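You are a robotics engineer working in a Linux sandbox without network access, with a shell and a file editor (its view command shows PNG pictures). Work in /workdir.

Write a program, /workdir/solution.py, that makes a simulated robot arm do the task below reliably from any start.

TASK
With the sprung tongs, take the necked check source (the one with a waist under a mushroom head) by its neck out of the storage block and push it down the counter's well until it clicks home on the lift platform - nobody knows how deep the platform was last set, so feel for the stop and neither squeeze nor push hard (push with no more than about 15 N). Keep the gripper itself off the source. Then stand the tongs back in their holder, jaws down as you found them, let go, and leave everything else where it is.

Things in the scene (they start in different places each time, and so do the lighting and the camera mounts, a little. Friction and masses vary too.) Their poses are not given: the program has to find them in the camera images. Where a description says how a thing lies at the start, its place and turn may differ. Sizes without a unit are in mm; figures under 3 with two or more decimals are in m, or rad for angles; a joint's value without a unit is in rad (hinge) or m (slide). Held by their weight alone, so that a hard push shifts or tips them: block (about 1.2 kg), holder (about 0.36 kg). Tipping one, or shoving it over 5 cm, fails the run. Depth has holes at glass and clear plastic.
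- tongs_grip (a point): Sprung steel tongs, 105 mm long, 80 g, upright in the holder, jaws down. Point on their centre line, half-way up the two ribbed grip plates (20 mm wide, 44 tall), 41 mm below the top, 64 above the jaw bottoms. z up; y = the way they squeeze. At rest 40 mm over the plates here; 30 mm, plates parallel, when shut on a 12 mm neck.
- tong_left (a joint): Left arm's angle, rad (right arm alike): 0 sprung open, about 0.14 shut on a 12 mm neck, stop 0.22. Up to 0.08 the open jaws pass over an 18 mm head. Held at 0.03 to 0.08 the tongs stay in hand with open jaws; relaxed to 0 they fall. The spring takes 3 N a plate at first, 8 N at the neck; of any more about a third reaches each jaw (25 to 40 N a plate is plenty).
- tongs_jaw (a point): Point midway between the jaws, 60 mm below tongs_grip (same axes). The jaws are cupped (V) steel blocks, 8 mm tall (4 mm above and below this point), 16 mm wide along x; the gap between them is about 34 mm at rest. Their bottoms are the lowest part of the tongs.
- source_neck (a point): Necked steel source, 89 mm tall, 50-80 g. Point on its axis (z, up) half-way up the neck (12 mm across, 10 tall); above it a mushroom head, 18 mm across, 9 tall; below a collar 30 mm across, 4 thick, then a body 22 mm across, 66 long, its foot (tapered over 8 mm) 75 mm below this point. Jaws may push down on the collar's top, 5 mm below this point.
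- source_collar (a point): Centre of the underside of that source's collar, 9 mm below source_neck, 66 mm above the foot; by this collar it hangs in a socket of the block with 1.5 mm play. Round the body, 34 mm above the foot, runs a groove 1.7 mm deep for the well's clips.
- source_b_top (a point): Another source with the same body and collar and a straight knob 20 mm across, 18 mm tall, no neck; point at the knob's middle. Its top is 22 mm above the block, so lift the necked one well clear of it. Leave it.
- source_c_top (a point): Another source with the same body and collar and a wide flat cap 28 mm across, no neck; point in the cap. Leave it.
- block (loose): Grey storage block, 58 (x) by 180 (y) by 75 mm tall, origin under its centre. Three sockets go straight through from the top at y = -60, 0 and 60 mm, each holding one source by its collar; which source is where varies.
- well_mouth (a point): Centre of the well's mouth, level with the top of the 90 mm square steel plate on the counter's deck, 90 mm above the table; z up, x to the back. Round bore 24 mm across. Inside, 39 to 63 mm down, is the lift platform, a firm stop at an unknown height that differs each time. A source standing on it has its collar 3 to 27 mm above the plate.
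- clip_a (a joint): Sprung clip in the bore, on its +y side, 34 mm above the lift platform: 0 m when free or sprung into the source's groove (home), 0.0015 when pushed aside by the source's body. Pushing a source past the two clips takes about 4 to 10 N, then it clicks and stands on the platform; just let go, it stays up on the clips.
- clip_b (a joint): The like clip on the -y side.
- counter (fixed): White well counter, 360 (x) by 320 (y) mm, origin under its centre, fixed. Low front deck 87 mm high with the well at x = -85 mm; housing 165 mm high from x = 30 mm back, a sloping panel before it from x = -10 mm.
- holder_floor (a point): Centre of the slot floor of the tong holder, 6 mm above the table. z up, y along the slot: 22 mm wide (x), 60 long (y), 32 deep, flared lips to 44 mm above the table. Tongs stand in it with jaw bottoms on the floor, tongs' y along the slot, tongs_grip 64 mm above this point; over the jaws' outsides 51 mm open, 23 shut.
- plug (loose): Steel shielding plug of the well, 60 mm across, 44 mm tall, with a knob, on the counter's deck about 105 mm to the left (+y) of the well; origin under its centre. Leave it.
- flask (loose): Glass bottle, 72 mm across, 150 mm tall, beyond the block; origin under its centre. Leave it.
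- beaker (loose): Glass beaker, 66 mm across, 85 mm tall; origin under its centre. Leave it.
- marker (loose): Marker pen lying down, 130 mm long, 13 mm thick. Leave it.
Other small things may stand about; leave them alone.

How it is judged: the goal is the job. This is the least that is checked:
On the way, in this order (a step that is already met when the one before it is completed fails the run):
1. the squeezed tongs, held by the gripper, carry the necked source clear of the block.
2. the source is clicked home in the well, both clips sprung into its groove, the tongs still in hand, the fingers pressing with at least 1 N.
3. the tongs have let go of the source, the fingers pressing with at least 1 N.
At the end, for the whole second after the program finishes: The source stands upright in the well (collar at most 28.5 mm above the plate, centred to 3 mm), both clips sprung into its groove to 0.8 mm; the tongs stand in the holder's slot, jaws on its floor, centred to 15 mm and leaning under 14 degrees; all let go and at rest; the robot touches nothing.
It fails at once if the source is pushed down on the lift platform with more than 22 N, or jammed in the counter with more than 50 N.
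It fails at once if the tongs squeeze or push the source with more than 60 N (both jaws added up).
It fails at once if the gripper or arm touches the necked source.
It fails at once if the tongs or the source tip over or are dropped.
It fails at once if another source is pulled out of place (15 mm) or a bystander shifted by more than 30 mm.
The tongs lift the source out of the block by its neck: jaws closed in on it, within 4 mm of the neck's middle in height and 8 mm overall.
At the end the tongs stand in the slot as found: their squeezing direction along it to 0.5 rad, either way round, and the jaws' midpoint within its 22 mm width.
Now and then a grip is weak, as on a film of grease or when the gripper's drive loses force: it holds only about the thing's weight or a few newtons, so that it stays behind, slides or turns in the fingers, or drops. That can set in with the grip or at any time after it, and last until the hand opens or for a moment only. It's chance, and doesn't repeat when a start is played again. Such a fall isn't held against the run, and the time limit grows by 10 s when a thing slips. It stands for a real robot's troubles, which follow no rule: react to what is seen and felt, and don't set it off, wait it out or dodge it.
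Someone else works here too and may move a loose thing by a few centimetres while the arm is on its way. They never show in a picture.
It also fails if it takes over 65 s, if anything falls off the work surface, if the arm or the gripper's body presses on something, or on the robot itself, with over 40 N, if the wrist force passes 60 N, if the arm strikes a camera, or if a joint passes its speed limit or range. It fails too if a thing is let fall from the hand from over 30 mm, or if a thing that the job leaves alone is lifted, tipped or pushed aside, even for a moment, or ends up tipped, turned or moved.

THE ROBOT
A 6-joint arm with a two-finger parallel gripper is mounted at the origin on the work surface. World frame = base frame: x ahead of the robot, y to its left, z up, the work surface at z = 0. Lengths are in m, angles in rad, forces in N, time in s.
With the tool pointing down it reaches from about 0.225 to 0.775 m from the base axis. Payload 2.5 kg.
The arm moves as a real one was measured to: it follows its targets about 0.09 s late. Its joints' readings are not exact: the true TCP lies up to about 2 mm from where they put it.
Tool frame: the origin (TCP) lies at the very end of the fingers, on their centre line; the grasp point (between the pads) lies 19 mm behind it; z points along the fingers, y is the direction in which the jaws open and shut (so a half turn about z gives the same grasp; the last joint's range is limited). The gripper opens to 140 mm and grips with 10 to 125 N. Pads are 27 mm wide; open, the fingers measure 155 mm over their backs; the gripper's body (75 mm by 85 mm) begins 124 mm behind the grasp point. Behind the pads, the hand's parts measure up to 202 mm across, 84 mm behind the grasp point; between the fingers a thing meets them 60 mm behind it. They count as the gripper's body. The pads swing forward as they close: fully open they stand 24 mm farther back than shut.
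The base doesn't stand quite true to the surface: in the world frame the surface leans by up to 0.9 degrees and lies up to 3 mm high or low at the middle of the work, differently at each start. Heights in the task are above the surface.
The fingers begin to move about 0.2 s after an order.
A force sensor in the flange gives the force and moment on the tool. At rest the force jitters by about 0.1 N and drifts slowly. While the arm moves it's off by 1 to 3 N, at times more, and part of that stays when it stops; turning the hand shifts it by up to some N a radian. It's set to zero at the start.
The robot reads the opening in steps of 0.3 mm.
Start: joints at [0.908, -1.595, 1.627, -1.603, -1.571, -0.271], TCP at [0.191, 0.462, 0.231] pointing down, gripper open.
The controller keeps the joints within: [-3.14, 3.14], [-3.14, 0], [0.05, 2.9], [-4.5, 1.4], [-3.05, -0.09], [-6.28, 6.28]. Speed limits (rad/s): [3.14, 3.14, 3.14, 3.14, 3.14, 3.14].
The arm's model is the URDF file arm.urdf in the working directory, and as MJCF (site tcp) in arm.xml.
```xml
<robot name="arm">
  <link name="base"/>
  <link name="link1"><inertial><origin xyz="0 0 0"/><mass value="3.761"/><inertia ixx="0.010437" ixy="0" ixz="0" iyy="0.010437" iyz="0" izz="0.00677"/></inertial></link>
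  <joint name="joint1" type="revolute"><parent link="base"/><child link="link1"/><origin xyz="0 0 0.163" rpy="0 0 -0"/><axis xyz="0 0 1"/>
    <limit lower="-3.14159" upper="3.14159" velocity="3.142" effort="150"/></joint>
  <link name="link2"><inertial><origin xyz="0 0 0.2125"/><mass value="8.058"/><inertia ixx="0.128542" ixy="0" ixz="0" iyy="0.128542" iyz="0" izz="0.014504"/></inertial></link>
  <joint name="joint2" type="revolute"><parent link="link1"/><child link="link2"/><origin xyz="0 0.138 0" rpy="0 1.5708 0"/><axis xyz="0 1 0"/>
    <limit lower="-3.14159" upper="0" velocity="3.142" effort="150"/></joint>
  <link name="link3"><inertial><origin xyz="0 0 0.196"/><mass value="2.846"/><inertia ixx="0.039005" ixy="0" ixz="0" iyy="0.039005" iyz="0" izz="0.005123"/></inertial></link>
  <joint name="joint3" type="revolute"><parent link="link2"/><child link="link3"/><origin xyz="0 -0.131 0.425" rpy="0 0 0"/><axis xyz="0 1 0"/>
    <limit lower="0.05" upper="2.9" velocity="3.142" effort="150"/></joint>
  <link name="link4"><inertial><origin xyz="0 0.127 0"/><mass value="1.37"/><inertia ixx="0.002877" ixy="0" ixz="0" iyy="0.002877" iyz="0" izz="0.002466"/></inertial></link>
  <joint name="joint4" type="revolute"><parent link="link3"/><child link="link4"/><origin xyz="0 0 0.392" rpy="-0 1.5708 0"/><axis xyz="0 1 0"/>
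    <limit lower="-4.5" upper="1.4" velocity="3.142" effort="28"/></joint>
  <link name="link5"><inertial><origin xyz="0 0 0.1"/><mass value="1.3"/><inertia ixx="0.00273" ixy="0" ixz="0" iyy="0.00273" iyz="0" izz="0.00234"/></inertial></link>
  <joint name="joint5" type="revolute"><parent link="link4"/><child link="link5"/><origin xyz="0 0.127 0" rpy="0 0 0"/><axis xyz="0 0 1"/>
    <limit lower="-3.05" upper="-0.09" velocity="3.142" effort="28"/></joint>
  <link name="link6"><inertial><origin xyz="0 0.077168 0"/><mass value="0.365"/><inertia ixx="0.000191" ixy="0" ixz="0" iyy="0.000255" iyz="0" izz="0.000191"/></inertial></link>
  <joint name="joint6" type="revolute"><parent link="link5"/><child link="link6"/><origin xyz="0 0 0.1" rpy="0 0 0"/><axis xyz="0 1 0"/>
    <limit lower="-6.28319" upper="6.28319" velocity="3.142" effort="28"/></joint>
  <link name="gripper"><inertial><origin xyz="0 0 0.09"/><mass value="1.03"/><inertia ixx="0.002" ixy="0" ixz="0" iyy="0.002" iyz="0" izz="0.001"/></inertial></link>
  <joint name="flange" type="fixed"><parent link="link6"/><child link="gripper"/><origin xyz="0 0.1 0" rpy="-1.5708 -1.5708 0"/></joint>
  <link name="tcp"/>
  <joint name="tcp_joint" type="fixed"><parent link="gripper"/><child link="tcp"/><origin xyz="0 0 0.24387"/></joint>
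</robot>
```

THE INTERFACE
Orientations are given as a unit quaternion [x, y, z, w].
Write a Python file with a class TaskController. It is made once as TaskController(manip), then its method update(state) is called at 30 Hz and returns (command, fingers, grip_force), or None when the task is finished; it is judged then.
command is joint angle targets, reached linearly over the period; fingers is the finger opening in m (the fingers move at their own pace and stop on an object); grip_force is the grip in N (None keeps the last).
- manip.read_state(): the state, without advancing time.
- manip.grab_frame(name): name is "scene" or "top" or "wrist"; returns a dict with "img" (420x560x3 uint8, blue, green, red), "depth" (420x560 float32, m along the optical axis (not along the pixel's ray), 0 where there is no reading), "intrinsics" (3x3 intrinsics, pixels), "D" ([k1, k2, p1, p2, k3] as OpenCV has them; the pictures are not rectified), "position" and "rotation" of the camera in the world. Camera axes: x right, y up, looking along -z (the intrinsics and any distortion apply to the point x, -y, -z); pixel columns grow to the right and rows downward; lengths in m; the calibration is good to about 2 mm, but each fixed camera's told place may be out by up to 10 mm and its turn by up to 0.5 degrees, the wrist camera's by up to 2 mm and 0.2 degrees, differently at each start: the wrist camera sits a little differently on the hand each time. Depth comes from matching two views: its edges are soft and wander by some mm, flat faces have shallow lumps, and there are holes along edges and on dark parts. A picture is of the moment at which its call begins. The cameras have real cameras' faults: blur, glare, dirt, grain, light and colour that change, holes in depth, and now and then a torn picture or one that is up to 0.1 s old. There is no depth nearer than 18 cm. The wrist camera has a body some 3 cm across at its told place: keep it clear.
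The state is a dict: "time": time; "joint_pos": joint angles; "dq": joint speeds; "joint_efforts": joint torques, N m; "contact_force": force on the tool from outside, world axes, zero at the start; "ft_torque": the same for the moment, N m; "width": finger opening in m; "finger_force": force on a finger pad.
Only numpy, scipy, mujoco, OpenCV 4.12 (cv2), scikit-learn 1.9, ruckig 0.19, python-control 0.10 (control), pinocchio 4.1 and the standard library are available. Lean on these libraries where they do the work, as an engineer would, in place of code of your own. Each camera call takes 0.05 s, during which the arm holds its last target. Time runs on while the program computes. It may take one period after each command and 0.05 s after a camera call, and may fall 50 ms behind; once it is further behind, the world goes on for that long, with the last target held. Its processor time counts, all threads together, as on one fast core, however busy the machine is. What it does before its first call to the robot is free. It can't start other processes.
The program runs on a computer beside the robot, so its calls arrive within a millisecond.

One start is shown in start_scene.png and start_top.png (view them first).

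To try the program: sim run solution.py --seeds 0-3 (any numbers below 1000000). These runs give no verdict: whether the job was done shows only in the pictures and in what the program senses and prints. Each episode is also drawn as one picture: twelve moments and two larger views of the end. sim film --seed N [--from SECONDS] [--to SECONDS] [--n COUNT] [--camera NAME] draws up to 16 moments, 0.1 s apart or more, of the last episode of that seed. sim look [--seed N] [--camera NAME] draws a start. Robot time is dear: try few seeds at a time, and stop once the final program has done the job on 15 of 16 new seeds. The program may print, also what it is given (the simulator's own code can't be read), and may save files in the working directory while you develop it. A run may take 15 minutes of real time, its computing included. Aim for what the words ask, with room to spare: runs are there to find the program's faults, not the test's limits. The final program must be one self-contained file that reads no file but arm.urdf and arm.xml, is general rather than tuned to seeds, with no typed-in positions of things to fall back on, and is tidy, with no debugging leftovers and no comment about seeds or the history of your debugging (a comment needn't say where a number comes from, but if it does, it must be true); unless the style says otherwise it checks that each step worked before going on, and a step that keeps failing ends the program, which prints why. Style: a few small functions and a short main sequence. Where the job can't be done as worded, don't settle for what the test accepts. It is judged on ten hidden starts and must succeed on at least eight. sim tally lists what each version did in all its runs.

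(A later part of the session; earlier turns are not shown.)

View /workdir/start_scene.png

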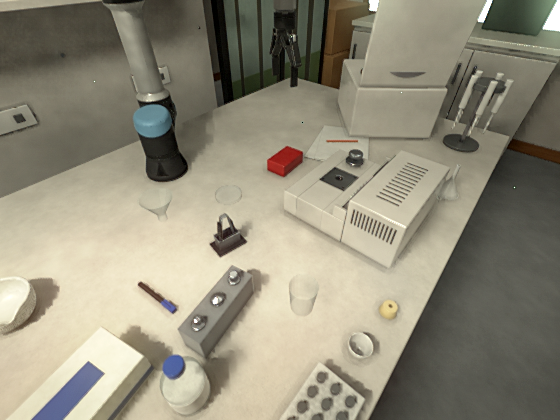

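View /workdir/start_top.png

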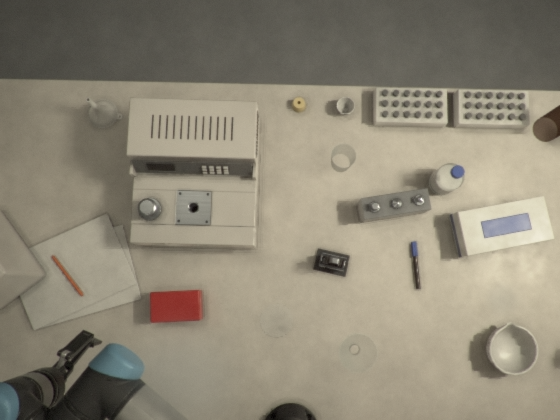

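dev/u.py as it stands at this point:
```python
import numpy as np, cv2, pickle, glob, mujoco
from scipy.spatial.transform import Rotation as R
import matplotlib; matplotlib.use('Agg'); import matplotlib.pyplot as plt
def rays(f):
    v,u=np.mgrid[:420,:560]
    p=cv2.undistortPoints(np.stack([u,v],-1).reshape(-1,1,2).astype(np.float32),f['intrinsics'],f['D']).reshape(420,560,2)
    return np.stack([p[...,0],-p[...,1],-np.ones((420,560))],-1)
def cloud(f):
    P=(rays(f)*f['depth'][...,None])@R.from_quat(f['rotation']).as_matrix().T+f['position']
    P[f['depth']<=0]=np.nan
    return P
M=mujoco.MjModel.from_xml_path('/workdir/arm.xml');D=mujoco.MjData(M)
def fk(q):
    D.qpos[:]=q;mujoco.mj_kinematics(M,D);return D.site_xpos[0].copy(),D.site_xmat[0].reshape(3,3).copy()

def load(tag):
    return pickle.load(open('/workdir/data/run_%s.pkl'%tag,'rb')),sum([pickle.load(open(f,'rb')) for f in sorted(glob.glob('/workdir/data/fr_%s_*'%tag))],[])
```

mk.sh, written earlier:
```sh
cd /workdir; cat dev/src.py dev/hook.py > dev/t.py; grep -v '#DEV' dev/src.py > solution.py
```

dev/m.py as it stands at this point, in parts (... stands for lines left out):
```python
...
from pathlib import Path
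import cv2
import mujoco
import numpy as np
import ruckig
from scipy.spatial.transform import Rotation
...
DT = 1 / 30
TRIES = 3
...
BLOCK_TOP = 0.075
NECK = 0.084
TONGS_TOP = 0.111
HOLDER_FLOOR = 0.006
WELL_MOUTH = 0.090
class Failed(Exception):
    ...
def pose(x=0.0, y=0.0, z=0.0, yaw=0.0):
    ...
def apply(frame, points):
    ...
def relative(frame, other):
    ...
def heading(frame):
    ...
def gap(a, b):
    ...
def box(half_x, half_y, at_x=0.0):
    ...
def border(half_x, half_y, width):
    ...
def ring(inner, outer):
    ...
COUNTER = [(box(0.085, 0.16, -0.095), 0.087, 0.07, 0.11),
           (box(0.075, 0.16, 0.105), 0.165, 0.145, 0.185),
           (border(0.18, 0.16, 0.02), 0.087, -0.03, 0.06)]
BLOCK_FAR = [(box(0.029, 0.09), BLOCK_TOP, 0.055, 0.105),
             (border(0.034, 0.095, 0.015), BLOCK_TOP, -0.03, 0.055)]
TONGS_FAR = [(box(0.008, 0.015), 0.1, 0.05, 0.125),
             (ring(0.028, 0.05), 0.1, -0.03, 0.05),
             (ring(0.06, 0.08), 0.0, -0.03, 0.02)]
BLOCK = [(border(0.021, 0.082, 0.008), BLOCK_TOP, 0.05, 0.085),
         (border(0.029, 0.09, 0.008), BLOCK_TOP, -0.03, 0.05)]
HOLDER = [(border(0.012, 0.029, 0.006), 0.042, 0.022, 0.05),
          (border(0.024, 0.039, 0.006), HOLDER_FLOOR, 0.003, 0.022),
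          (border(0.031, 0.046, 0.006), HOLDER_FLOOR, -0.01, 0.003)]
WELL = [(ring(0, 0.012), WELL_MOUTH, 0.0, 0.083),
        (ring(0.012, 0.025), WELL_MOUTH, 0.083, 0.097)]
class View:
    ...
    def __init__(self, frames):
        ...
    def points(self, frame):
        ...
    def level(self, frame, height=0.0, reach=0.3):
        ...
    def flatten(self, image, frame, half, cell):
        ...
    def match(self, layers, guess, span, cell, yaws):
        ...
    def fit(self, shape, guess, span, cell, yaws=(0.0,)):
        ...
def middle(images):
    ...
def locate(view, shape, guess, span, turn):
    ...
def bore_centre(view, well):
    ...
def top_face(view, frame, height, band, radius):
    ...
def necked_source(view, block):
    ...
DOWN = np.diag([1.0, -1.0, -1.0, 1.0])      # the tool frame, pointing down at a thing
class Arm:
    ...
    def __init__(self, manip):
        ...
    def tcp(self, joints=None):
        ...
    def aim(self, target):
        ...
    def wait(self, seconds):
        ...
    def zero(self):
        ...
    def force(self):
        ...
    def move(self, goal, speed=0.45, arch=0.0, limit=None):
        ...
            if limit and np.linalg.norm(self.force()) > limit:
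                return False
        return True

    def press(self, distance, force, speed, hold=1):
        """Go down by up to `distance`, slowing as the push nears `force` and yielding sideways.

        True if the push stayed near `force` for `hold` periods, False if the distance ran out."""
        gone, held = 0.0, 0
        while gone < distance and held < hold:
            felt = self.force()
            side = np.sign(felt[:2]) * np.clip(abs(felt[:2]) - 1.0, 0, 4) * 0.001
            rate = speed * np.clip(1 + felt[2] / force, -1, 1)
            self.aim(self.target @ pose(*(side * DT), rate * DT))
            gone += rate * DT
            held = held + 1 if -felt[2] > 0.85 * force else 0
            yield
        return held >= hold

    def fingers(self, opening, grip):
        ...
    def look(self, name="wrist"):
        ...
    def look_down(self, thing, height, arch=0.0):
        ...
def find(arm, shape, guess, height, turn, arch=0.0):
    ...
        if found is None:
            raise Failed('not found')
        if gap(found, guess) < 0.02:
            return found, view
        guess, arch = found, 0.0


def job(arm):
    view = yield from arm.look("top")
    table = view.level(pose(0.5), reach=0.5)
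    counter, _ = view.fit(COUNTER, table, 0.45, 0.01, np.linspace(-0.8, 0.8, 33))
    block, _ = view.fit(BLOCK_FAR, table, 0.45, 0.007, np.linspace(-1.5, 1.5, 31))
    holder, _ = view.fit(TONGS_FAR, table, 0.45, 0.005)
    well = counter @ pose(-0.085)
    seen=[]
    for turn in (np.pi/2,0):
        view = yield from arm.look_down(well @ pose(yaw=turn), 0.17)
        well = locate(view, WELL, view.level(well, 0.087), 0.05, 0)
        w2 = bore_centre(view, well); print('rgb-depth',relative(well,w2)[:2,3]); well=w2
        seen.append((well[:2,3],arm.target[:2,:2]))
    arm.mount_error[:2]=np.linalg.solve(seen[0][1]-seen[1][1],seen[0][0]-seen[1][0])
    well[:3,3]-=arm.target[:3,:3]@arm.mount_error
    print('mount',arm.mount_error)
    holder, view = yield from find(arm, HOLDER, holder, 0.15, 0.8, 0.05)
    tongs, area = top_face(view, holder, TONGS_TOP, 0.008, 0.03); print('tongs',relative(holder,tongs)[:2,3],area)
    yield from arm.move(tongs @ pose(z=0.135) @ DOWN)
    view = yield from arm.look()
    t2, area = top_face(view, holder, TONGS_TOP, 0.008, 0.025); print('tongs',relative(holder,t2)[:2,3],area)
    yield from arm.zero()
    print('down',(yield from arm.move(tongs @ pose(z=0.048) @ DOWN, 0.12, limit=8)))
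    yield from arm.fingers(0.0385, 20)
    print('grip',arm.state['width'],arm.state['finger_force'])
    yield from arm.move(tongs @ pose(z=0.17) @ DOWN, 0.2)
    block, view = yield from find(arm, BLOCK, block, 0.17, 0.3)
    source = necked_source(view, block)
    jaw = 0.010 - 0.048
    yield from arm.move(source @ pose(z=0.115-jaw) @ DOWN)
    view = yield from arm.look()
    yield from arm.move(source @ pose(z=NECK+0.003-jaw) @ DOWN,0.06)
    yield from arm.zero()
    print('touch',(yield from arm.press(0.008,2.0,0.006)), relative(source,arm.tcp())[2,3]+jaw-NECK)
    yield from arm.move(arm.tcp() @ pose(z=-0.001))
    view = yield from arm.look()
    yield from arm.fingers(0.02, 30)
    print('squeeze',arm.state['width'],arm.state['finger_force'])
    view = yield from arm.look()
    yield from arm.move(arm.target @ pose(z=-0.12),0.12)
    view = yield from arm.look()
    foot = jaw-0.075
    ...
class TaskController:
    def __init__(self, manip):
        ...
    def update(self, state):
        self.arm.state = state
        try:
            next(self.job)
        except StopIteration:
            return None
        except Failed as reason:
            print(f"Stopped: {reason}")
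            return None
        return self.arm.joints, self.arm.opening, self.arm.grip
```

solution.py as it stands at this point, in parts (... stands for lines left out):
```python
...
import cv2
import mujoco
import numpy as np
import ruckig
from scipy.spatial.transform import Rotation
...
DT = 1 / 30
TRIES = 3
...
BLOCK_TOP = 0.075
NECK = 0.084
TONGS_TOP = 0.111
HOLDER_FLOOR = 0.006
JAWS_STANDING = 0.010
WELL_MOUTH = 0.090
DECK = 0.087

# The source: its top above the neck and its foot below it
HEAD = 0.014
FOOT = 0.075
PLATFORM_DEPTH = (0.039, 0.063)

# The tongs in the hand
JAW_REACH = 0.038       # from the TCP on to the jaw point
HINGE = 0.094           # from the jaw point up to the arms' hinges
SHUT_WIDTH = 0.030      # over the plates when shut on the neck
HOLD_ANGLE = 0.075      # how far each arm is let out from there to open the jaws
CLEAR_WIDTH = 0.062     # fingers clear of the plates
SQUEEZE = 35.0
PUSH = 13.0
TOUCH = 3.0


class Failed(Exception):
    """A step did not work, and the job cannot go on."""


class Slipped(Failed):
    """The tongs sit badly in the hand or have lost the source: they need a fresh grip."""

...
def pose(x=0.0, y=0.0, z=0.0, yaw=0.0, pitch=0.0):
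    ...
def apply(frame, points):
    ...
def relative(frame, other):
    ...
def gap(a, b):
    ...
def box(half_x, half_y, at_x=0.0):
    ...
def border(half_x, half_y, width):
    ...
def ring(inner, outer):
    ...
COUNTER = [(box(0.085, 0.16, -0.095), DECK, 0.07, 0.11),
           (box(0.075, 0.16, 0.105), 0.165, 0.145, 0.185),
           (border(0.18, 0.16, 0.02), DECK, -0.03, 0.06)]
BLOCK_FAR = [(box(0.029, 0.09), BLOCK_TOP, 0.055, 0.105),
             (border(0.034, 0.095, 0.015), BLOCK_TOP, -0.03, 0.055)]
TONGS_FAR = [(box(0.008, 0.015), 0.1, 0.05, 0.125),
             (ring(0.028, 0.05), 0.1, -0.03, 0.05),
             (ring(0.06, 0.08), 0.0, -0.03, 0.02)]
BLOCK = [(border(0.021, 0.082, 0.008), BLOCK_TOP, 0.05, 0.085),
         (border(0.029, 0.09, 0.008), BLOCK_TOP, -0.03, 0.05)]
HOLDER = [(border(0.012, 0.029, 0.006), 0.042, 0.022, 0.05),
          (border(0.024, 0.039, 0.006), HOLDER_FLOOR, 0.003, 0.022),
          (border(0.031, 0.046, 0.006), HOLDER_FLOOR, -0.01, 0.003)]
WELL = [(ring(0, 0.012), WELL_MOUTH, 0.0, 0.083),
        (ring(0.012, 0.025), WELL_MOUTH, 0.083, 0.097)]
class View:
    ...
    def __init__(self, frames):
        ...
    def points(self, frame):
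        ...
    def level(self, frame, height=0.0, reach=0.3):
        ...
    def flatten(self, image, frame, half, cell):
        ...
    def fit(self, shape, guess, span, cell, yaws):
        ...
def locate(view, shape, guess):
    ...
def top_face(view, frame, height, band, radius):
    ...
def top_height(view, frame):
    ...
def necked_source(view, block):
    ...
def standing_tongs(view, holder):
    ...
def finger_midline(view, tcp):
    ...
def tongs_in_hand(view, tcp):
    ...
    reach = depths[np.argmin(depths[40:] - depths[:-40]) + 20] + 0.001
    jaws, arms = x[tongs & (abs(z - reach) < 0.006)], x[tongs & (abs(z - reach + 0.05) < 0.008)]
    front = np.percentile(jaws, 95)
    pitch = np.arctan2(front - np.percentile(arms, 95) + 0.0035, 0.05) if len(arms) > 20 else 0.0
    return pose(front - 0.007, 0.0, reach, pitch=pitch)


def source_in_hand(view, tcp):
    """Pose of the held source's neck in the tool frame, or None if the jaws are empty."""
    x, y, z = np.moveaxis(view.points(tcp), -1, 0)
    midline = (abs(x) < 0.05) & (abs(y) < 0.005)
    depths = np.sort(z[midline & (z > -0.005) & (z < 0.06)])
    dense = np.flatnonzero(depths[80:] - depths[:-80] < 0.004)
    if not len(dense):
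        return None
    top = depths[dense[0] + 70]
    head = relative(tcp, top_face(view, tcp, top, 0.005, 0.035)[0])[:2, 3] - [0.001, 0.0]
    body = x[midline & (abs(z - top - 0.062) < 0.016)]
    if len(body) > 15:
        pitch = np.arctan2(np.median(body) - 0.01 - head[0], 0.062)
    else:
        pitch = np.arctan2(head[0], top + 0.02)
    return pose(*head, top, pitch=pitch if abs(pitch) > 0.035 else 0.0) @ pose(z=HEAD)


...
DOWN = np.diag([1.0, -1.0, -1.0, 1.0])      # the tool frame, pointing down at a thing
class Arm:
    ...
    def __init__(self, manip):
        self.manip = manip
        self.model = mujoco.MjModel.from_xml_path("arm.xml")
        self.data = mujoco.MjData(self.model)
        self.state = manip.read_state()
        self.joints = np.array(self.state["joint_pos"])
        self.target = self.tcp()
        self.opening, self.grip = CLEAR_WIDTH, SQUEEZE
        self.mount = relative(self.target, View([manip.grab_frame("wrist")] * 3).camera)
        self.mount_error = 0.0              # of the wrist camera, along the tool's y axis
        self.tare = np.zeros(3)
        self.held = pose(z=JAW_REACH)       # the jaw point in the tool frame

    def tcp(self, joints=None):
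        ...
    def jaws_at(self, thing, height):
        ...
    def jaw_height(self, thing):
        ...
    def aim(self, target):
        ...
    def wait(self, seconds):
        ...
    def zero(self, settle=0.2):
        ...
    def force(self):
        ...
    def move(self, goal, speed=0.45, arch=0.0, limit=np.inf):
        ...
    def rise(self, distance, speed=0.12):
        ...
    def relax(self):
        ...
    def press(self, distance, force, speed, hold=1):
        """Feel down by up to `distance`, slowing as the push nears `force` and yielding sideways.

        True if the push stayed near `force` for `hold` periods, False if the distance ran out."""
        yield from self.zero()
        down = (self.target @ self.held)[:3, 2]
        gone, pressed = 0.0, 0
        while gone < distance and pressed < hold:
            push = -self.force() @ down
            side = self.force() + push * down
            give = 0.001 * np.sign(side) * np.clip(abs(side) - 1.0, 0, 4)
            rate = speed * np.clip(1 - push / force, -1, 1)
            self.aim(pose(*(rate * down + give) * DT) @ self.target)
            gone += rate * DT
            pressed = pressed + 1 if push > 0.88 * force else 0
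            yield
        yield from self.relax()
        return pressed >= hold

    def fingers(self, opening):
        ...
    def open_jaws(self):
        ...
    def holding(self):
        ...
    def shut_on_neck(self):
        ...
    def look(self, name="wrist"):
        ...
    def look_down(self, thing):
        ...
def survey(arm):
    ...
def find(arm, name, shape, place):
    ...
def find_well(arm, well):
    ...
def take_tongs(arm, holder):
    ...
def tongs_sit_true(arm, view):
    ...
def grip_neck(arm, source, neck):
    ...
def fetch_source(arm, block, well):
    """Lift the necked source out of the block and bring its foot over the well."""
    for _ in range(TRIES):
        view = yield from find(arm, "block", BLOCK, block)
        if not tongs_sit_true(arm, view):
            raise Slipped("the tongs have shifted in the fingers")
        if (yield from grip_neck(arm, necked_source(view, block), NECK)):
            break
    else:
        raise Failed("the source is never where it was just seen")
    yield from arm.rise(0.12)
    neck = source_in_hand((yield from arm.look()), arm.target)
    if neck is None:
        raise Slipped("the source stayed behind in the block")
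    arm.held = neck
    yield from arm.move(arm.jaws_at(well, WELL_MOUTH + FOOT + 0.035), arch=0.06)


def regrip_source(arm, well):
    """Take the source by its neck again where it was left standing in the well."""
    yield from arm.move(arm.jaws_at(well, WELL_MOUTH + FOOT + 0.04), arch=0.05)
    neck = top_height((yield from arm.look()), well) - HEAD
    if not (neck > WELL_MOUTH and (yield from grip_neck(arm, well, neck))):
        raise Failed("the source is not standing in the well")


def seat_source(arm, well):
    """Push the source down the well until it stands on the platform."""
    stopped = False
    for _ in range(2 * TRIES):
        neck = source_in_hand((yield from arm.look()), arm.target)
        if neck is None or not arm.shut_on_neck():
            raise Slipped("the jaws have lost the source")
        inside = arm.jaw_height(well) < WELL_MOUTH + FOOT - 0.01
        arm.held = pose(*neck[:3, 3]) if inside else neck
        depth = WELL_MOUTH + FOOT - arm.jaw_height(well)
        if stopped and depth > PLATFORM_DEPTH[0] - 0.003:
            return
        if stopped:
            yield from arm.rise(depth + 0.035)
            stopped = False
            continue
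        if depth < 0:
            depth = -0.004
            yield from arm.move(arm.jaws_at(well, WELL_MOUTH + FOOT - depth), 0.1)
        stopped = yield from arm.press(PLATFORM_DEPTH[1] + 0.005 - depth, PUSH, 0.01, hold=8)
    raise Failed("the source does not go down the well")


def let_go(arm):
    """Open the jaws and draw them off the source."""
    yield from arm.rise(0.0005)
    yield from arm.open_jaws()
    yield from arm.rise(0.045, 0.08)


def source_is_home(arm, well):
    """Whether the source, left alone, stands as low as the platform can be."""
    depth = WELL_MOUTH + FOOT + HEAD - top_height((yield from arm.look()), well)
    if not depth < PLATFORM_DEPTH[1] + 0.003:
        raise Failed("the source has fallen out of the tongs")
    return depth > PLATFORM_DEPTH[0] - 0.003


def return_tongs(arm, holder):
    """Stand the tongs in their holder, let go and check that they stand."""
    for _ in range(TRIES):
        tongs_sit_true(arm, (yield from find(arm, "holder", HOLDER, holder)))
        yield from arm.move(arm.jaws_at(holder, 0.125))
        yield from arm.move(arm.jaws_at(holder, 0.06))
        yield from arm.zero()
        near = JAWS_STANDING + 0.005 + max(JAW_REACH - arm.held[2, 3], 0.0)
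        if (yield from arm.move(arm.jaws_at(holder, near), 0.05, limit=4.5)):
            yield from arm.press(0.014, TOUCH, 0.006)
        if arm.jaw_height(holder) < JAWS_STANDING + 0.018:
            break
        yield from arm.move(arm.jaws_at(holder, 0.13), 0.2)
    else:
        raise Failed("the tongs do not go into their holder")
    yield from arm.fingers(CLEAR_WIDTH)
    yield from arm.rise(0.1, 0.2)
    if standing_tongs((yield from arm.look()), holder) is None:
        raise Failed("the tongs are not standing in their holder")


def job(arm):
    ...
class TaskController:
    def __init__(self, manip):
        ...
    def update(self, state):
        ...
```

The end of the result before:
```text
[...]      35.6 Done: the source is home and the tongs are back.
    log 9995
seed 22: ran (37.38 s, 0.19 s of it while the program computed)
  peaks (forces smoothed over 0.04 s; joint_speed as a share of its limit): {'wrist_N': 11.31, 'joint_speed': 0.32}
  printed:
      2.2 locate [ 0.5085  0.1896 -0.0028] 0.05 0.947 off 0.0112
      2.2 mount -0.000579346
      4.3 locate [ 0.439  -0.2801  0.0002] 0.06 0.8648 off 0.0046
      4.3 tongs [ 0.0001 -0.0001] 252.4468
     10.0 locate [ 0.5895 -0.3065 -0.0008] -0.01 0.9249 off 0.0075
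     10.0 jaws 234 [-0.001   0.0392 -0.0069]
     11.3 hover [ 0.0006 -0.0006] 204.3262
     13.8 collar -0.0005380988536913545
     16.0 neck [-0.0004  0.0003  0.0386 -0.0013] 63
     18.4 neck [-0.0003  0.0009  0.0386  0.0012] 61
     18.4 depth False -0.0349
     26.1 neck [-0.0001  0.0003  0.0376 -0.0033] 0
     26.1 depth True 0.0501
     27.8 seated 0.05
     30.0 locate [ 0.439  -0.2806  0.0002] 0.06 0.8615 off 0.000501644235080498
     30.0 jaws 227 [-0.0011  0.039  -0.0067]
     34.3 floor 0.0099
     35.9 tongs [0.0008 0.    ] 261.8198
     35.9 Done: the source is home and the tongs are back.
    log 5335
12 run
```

```bash
cd /workdir; python - <<'E'
s=open('dev/src.py').read()
def rep(a,b):
    global s
    assert s.count(a)==1,a
    s=s.replace(a,b)
rep('''def source_in_hand(view, tcp):
    """Pose of the held source's neck in the tool frame, or None if the jaws are empty."""''','''def source_in_hand(view, tcp, pitch=None):
    """Pose of the held source's neck in the tool frame, or None if the jaws are empty.

    Unless it is given, the source's pitch is taken from the front of its body, hanging free."""''')
rep('''    if len(body) > 15:
        pitch = np.arctan2(np.median(body) - 0.01 - head[0], 0.062)
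    else:
        pitch = np.arctan2(head[0], top + 0.02)
''','''    if pitch is None:
        seen = len(body) > 15
        pitch = np.arctan2(np.median(body) - 0.01 - head[0], 0.062) if seen else np.arctan2(head[0], top + 0.02)
        pitch = pitch if abs(pitch) > 0.035 else 0.0
''')
rep("pitch=pitch if abs(pitch) > 0.035 else 0.0) @","pitch=pitch) @")
rep('''        neck = source_in_hand((yield from arm.look()), arm.target)
        if neck is None or not arm.shut_on_neck():
            raise Slipped("the jaws have lost the source")
        inside = arm.jaw_height(well) < WELL_MOUTH + FOOT - 0.01
        arm.held = pose(*neck[:3, 3]) if inside else neck
''','''        view = yield from arm.look()
        hanging = arm.jaw_height(well) > WELL_MOUTH + FOOT + 0.02
        neck = source_in_hand(view, arm.target, None if hanging else np.arcsin(arm.held[0, 2]))
        if neck is None or not arm.shut_on_neck():
            raise Slipped("the jaws have lost the source")
        arm.held = neck
''')
open('dev/src.py','w').write(s)
E
cat > dev/inj.py <<'E'

_B2=TaskController
class TaskController(_B2):
    phase=0
    def update(s,st):
        a=s.arm; r=super().update(st)
        if r is None: return r
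        q,w,f=r; z=a.target[2,3]; y=a.target[1,3]
        if MODE=='A':   # first grip on the tongs does not hold
            if s.phase==0 and w<.05: s.phase=1
            if s.phase==1:
                if w>.05: s.phase=2
                else: w=.049
        if MODE=='B':   # squeeze fades as the source leaves the socket
            if s.phase==0 and w<.025 and z>.135: s.phase=1
            if s.phase==1:
                if w>.05: s.phase=2
                else: w=max(w,.039)
        if MODE=='C':   # squeeze fades in the well
            if s.phase==0 and w<.025 and y>0 and z<.196: s.phase=1
            if s.phase==1:
                if w>.05: s.phase=2
                else: w=max(w,.041)
        if MODE=='D':   # tongs taken too high and aside
            if s.phase==0 and z<.13 and y<0: s.phase=1
            if s.phase==1:
                k=np.clip((.13-z)/.04,0,1)
                if z>.135: s.phase=2
                keep=a.joints.copy(),a.target.copy(); a.aim(a.target@pose(.003*k,0,-.010*k)); q=a.joints; a.joints,a.target=keep
        return q,w,f
E
sh dev/mk.sh; i=23; for m in A B C D; do (cat dev/t.py; echo "MODE='$m'"; cat dev/inj.py) > dev/t$m.py; sim run dev/t$m.py --seeds $i > o$m.txt; i=$((i+1)); done; cat o[A-D].txt | grep -vE 'head |survey|drawn|mount' | cut -c1-130
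cd dev; python - <<'E'
import pickle,glob,numpy as np
for f in sorted(glob.glob('../data/run_*')):
    L=pickle.load(open(f,'rb'));sq=(L[:,15]<.025);sq&=np.roll(sq,15);h=(L[:,15]>.03)&(L[:,15]<.045);h&=np.roll(h,15)
    print(f[-8:-4],np.round([L[sq,14].min(),L[sq,13].max()*1e3,L[h,14].min()],1),end=' | ')
E
```

```text
seed 23: ran (44.57 s, 0.28 s of it while the program computed)
  peaks (forces smoothed over 0.04 s; joint_speed as a share of its limit): {'wrist_N': 11.86, 'joint_speed': 0.57}
  printed:
      2.0 locate [ 0.5043  0.3462 -0.0005] -0.15 0.9587 off 0.0133
      4.7 locate [ 0.3445 -0.3242  0.0045] 0.22 0.8423 off 0.0104
      4.7 tongs [-0.      0.0003] 249.2061
      7.7 fingers 0.0491 0.0
      8.4 The tongs stayed behind; trying again.
      8.9 fingers 0.0621 0.0
     10.6 locate [ 0.3446 -0.3247  0.0046] 0.22 0.8698 off 0.0005094234715929352
     10.6 tongs [-0.     -0.0002] 291.8743
     13.6 fingers 0.0384 3.657
     16.4 locate [ 0.5036 -0.2016  0.0039] -0.31 0.9321 off 0.0045
     16.4 jaws 247 [-0.0011  0.0372 -0.0096]
     17.6 hover [ 0.0008 -0.0009] 216.7917
     20.2 collar -0.00035735726217930863
     20.8 fingers 0.0292 36.4587
     22.3 neck [-0.0003 -0.0004  0.0377  0.    ] 56
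     24.8 neck [-0.0005  0.0007  0.0378  0.    ] 59
     24.8 depth False -0.0347
     32.7 neck [-0.0009  0.      0.0368  0.    ] 0
     32.7 depth True 0.0539
     33.4 fingers 0.0387 3.3746
     34.5 seated 0.0543
     37.2 locate [ 0.3446 -0.3247  0.0046] 0.22 0.8614 off 8.554463940698533e-06
     37.2 jaws 224 [-0.0011  0.0374 -0.0091]
     41.5 floor 0.01
     42.0 fingers 0.0621 0.0
     43.1 tongs [0.0004 0.001 ] 265.3989
     43.1 Done: the source is home and the tongs are back.
    log 7022
1 run
seed 24: ran (59.13 s, 0.49 s of it while the program computed)
  peaks (forces smoothed over 0.04 s; joint_speed as a share of its limit): {'wrist_N': 11.56, 'joint_speed': 0.34}
  printed:
      2.5 locate [0.566  0.0879 0.0005] -4.8930093464049665e-05 0.9584 off 0.0172
      4.4 locate [ 0.5125 -0.3266 -0.0049] -0.0301 0.8352 off 0.0238
      4.4 tongs [0.0002 0.0011] 243.6672
      7.5 fingers 0.0384 3.5083
     10.1 locate [ 0.6464 -0.2688 -0.0029] 0.3099 0.9314 off 0.0155
     10.1 jaws 244 [-0.0009  0.0377 -0.0043]
     11.3 hover [0.0011 0.0005] 220.9197
     14.2 collar -0.0016
     14.8 fingers 0.0295 35.5631
     16.3 Taking a fresh grip: the source stayed behind in the block.
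     17.1 fingers 0.039 3.2549
     19.3 locate [ 0.5125 -0.3266 -0.0047] -0.0401 0.8522 off 0.0001879091273377203
     19.3 jaws 234 [-0.001   0.0376 -0.0065]
     23.7 floor 0.0098
     24.2 fingers 0.0621 0.0
     25.3 tongs [0.0007 0.0004] 252.6445
     26.4 locate [ 0.5125 -0.3266 -0.0047] -0.0401 0.8291 off 9.4781039622939e-06
     26.4 tongs [-0.0005  0.001 ] 252.2739
     29.5 fingers 0.0384 3.5501
     32.1 locate [ 0.6461 -0.2678 -0.0027] 0.3099 0.9289 off 0.001
     32.1 jaws 236 [-0.0002  0.0375 -0.004 ]
     33.3 hover [0.0009 0.0006] 209.5488
     36.1 collar -0.0016
     36.8 fingers 0.0292 35.9695
     38.3 neck [0.0008 0.0004 0.0384 0.    ] 43
     40.1 neck [0.0007 0.0006 0.0382 0.    ] 46
     40.1 depth False -0.035
     48.0 neck [0.0002 0.0006 0.0373 0.    ] 0
     48.0 depth True 0.0523
     48.7 fingers 0.0384 3.3615
     49.8 seated 0.0526
     51.8 locate [ 0.5125 -0.3266 -0.0047] -0.0301 0.8602 off 2.6047166448454944e-06
     51.8 jaws 251 [-0.0003  0.0386 -0.0017]
     56.1 floor 0.01
     56.6 fingers 0.0621 0.0
     57.7 tongs [0.0011 0.0004] 268.0027
     57.7 Done: the source is home and the tongs are back.
    log 5211
1 run
seed 25: ran (38.23 s, 0.28 s of it while the program computed)
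  peaks (forces smoothed over 0.04 s; joint_speed as a share of its limit): {'wrist_N': 10.64, 'joint_speed': 0.31}
  printed:
      2.2 locate [ 0.576   0.2551 -0.0011] -0.05 0.9402 off 0.0164
      4.7 locate [ 0.4243 -0.3588  0.0039] -0.07 0.8478 off 0.0116
      4.7 tongs [ 0.0002 -0.0004] 269.7551
      7.8 fingers 0.0384 3.6636
     10.7 locate [ 0.5093 -0.1848  0.002 ] -0.1 0.9362 off 0.013
     10.7 jaws 248 [-0.0011  0.0372 -0.0082]
     11.9 hover [ 0.0007 -0.0009] 204.1262
     14.5 collar -0.0003878928349369676
     15.1 fingers 0.0292 36.3089
     16.6 neck [0.     0.0005 0.0384 0.    ] 60
     18.9 neck [-0.0002  0.0004  0.0385  0.    ] 54
     18.9 depth False -0.0347
     26.4 neck [ 0.0003 -0.0037  0.0341  0.    ] 701
     26.4 Taking a fresh grip: the jaws have lost the source.
     27.2 fingers 0.041 4.6747
     28.2 seated 0.0391
     30.8 locate [ 0.4243 -0.3588  0.0039] -0.08 0.8663 off 2.219127227621207e-05
     30.8 jaws 188 [-0.0011  0.037  -0.0023]
     35.2 floor 0.0094
     35.7 fingers 0.0621 0.0
     36.8 tongs [0.0008 0.0016] 255.25
     36.8 Done: the source is home and the tongs are back.
    log 7703
1 run
seed 26: ran (53.37 s, 0.5 s of it while the program computed)
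  peaks (forces smoothed over 0.04 s; joint_speed as a share of its limit): {'wrist_N': 11.78, 'joint_speed': 0.38}
  printed:
      2.2 locate [ 0.5589  0.2496 -0.0047] 0.1 0.9602 off 0.0109
      4.2 locate [ 0.3974 -0.1591 -0.0019] -0.2 0.8457 off 0.0144
      4.2 tongs [-0.0002  0.0002] 265.4604
      7.3 fingers 0.0384 3.9706
     10.0 locate [ 0.5428 -0.1925 -0.0022] 0.33 0.9356 off 0.0166
     10.0 jaws 218 [-0.0038  0.0476 -0.0153]
     10.0 Taking a fresh grip: the tongs have shifted in the fingers.
     10.8 fingers 0.037 4.0457
     12.8 locate [ 0.3971 -0.1581 -0.0019] -0.19 0.8748 off 0.0011
     12.8 jaws 236 [-0.0041  0.0477 -0.0246]
     17.1 floor 0.0102
     17.6 fingers 0.0621 0.0
     18.7 tongs [0.0012 0.0011] 273.8242
     19.8 locate [ 0.3971 -0.1581 -0.0019] -0.2 0.849 off 4.448577641960438e-06
     19.8 tongs [0.0009 0.0003] 274.55
     22.9 fingers 0.0384 3.7302
     25.6 locate [ 0.5422 -0.1921 -0.0022] 0.32 0.9265 off 0.0007071247331887895
     25.6 jaws 252 [-0.0009  0.0377 -0.0175]
     26.9 hover [0.0007 0.0001] 186.897
     29.6 collar -0.0016
     30.3 fingers 0.0292 35.7961
     31.8 neck [0.0003 0.0007 0.0379 0.    ] 54
     33.8 neck [-0.0002  0.0009  0.0379  0.    ] 54
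     33.8 depth False -0.0348
     42.1 neck [-0.0004  0.0006  0.0368  0.    ] 0
     42.1 depth True 0.058
     42.9 fingers 0.0387 3.3503
     43.9 seated 0.0583
     46.0 locate [ 0.397  -0.1586 -0.0019] -0.2 0.8779 off 0.0005002566298880719
     46.0 jaws 233 [-0.0005  0.0372 -0.0178]
     50.3 floor 0.01
     50.8 fingers 0.0621 0.0
     51.9 tongs [0.0004 0.001 ] 259.0271
     51.9 Done: the source is home and the tongs are back.
    log 0463
1 run
0463 [35.6 29.5  3.3] | 0485 [36.1 29.2  3.3] | 0992 [36.1 29.2  3.4] | 1287 [35.9 29.2  3.3] | 1557 [35.7 29.2  3.1] | 1951 [36.  29.2  3.4] | 1981 [36.  29.2  3.1] | 2159 [35.8 29.2  3.2] | 2459 [31.4 29.5  2.2] | 3006 [35.6 29.2  3.3] | 3486 [35.7 29.5  2.9] | 3495 [31.6 29.5  2.4] | 3502 [35.6 29.2  3.3] | 5211 [ 3.3 39.   3. ] | 5335 [36.1 29.2  3.3] | 5951 [35.6 29.5  3.2] | 6207 [35.6 29.2  3.3] | 7022 [36.2 29.2  0. ] | 7181 [36.  29.2  3.2] | 7590 [35.8 29.2  3.4] | 7666 [36.1 29.2  3.3] | 7703 [ 2.8 41.   2.3] | 8319 [36.  29.2  3.3] | 8585 [36.  29.2  3.2] | 8882 [35.7 29.2  3.3] | 9995 [35.6 29.2  3.1] |
```

```bash
cd /workdir; python - <<'E'
s=open('dev/src.py').read()
def rep(a,b):
    global s
    assert s.count(a)==1,a
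    s=s.replace(a,b)
def cut(a,b,new=''):
    global s
    i=s.index(a);j=s.index(b,i);s=s[:i]+new+s[j:]
rep('''        True if the push stayed near `force` for `hold` periods, False if the distance ran out."""''','''        True if the push stayed near `force` for `hold` periods, False if the distance ran out
        or the fingers gave way."""''')
rep('''        gone, pressed = 0.0, 0
        while gone < distance and pressed < hold:''','''        gone, pressed, width = 0.0, 0, self.state["width"]
        while gone < distance and pressed < hold and abs(self.state["width"] - width) < 0.002:''')
cut('def seat_source(','def let_go(','''def seat_source(arm, well):
    """Push the source down the well until it stops at a depth at which the platform can be."""
    stopped, force = False, PUSH
    for _ in range(2 * TRIES):
        view = yield from arm.look()
        hanging = arm.jaw_height(well) > WELL_MOUTH + FOOT + 0.02
        neck = source_in_hand(view, arm.target, None if hanging else np.arcsin(arm.held[0, 2]))
        if neck is None or not arm.shut_on_neck():
            raise Slipped("the jaws have lost the source")
        arm.held = neck
        depth = WELL_MOUTH + FOOT - arm.jaw_height(well)
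        print('depth',stopped,depth) #DEV
        if stopped and depth > SHALLOWEST:
            return
        if stopped:
            print("The source stopped short of the platform; trying again.")
            yield from arm.rise(depth + 0.035)
            stopped, force = False, HARDEST_PUSH
            continue
        if hanging:
            depth = -0.004
            yield from arm.move(arm.jaws_at(well, WELL_MOUTH + FOOT - depth), 0.1)
        stopped = yield from arm.press(DEEPEST + 0.002 - depth, force, 0.01, hold=8)
    raise Failed("the source does not go down the well")


''')
cut('def source_is_home(','def return_tongs(','''def source_depth(arm, well):
    """How deep the source's foot stands in the well, left to itself; None if it is not in the well."""
    depth = WELL_MOUTH + FOOT + HEAD - top_height((yield from arm.look()), well)
    print('seated',depth) #DEV
    return depth if depth < DEEPEST else None


''')
cut('def job(','class TaskController','''def job(arm):
    well, block, holder = yield from survey(arm)
    yield from find_well(arm, well)
    fetched = False
    for _ in range(TRIES):
        yield from take_tongs(arm, holder)
        try:
            yield from regrip_source(arm, well) if fetched else fetch_source(arm, block, well)
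            fetched = True
            yield from seat_source(arm, well)
            seated = True
        except Slipped as reason:
            print(f"The grip slipped: {reason}.")
            seated = False
        yield from let_go(arm)
        depth = (yield from source_depth(arm, well)) if fetched else None
        yield from return_tongs(arm, holder)
        if fetched and depth is None:
            raise Failed("the source has fallen out of the tongs")
        if seated and depth > SHALLOWEST:
            print(f"Done: the source is home, {1000 * depth:.0f} mm down, and the tongs are back.")
            return
    raise Failed("the grip keeps slipping")


''')
rep('''PLATFORM_DEPTH = (0.039, 0.063)
''','''SHALLOWEST, DEEPEST = 0.036, 0.066      # the platform's range of depths, with room for error
''')
rep('''SQUEEZE = 35.0
PUSH = 13.0
TOUCH = 3.0
''','''
# Forces
SQUEEZE = 35.0
TOUCH = 3.0
PUSH, HARDEST_PUSH = 13.0, 15.0
''')
rep('''        self.opening, self.grip = CLEAR_WIDTH, SQUEEZE''','''        self.opening = CLEAR_WIDTH''')
rep("self.arm.grip","SQUEEZE")
open('dev/src.py','w').write(s)
E
sh dev/mk.sh; m=C;(cat dev/t.py; echo "MODE='$m'"; cat dev/inj.py) > dev/t$m.py; sim run dev/tC.py --seeds 25 | grep -vE 'head |survey|drawn|mount' | cut -c1-130
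cd dev; python - <<'E'
from u import *
fig,ax=plt.subplots(3,1,figsize=(14,12))
for f in sorted(glob.glob('../data/run_*'),key=__import__('os').path.getmtime)[-17:-1]:
    L=pickle.load(open(f,'rb'));m=(L[:,15]<.025)&(L[:,2]>0)&(L[:,3]<.21)
    if not m.any(): continue
    L=L[m][15:];x=(L[:,3]-L[:,3].min())*1e3
    if np.ptp(L[:,12])>8: ax[0].plot(x,L[:,12],lw=.8);ax[1].plot(x,np.hypot(L[:,10],L[:,11]),lw=.8);ax[2].plot(x,np.hypot(L[:,16],L[:,17]),lw=.8)
for a in ax:a.grid()
plt.tight_layout();plt.savefig('../pics/a.png',dpi=80)
E
```

View /workdir/pics/a.png

```text
seed 25: stopped at 65.00 s: out of time (65.0 s, 0.54 s of it while the program computed)
  peaks (forces smoothed over 0.04 s; joint_speed as a share of its limit): {'wrist_N': 3.79, 'joint_speed': 0.31}
  printed:
      2.2 locate [ 0.576   0.2551 -0.0011] -0.05 0.9402 off 0.0164
      4.7 locate [ 0.4243 -0.3588  0.0039] -0.07 0.8478 off 0.0116
      4.7 tongs [ 0.0002 -0.0004] 269.7551
      7.8 fingers 0.0384 3.6658
     10.7 locate [ 0.5093 -0.1848  0.002 ] -0.1 0.9326 off 0.013
     10.7 jaws 248 [-0.0008  0.0376 -0.0023]
     12.0 hover [ 0.0008 -0.0008] 205.9016
     14.5 collar -0.00039170818888188685
     15.2 fingers 0.0292 36.326
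     16.7 neck [-0.      0.0009  0.0384  0.    ] 59
     18.9 neck [-0.0002  0.0006  0.0385  0.    ] 57
     18.9 depth False -0.0348
     21.5 neck [ 0.0001 -0.0006  0.0417  0.    ] 333
     21.5 The grip slipped: the jaws have lost the source.
     22.2 fingers 0.041 2.8749
     23.3 seated 0.011
     25.9 locate [ 0.4248 -0.3589  0.0039] -0.08 0.8435 off 0.0005006689970895852
     25.9 jaws 189 [-0.0008  0.0378 -0.0007]
     30.1 floor 0.0099
     30.6 fingers 0.0621 0.0
     31.7 tongs [0.0009 0.0005] 268.5933
     32.8 locate [ 0.4248 -0.3589  0.0039] -0.08 0.8413 off 8.075422227514233e-06
     32.8 tongs [0.0002 0.0009] 265.0637
     35.9 fingers 0.0384 3.6465
     40.7 hover [0.0009 0.002 ] 206.5525
     44.9 The grip slipped: the jaws did not feel the collar.
     45.5 fingers 0.0384 3.4025
     46.5 seated 0.0168
     49.1 locate [ 0.4248 -0.3589  0.0039] -0.08 0.8427 off 4.802816735805761e-07
     49.1 jaws 252 [-0.0009  0.038  -0.0035]
     53.4 floor 0.0099
     53.9 fingers 0.0621 0.0
     55.0 tongs [0.0008 0.0004] 271.5081
     56.1 locate [ 0.4248 -0.3589  0.0039] -0.08 0.8401 off 2.303546890732884e-06
     56.1 tongs [-0.      0.0008] 256.8171
     59.2 fingers 0.0384 3.648
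    log 7703
     64.0 hover [0.0018 0.0007] 196.2358
1 run
```

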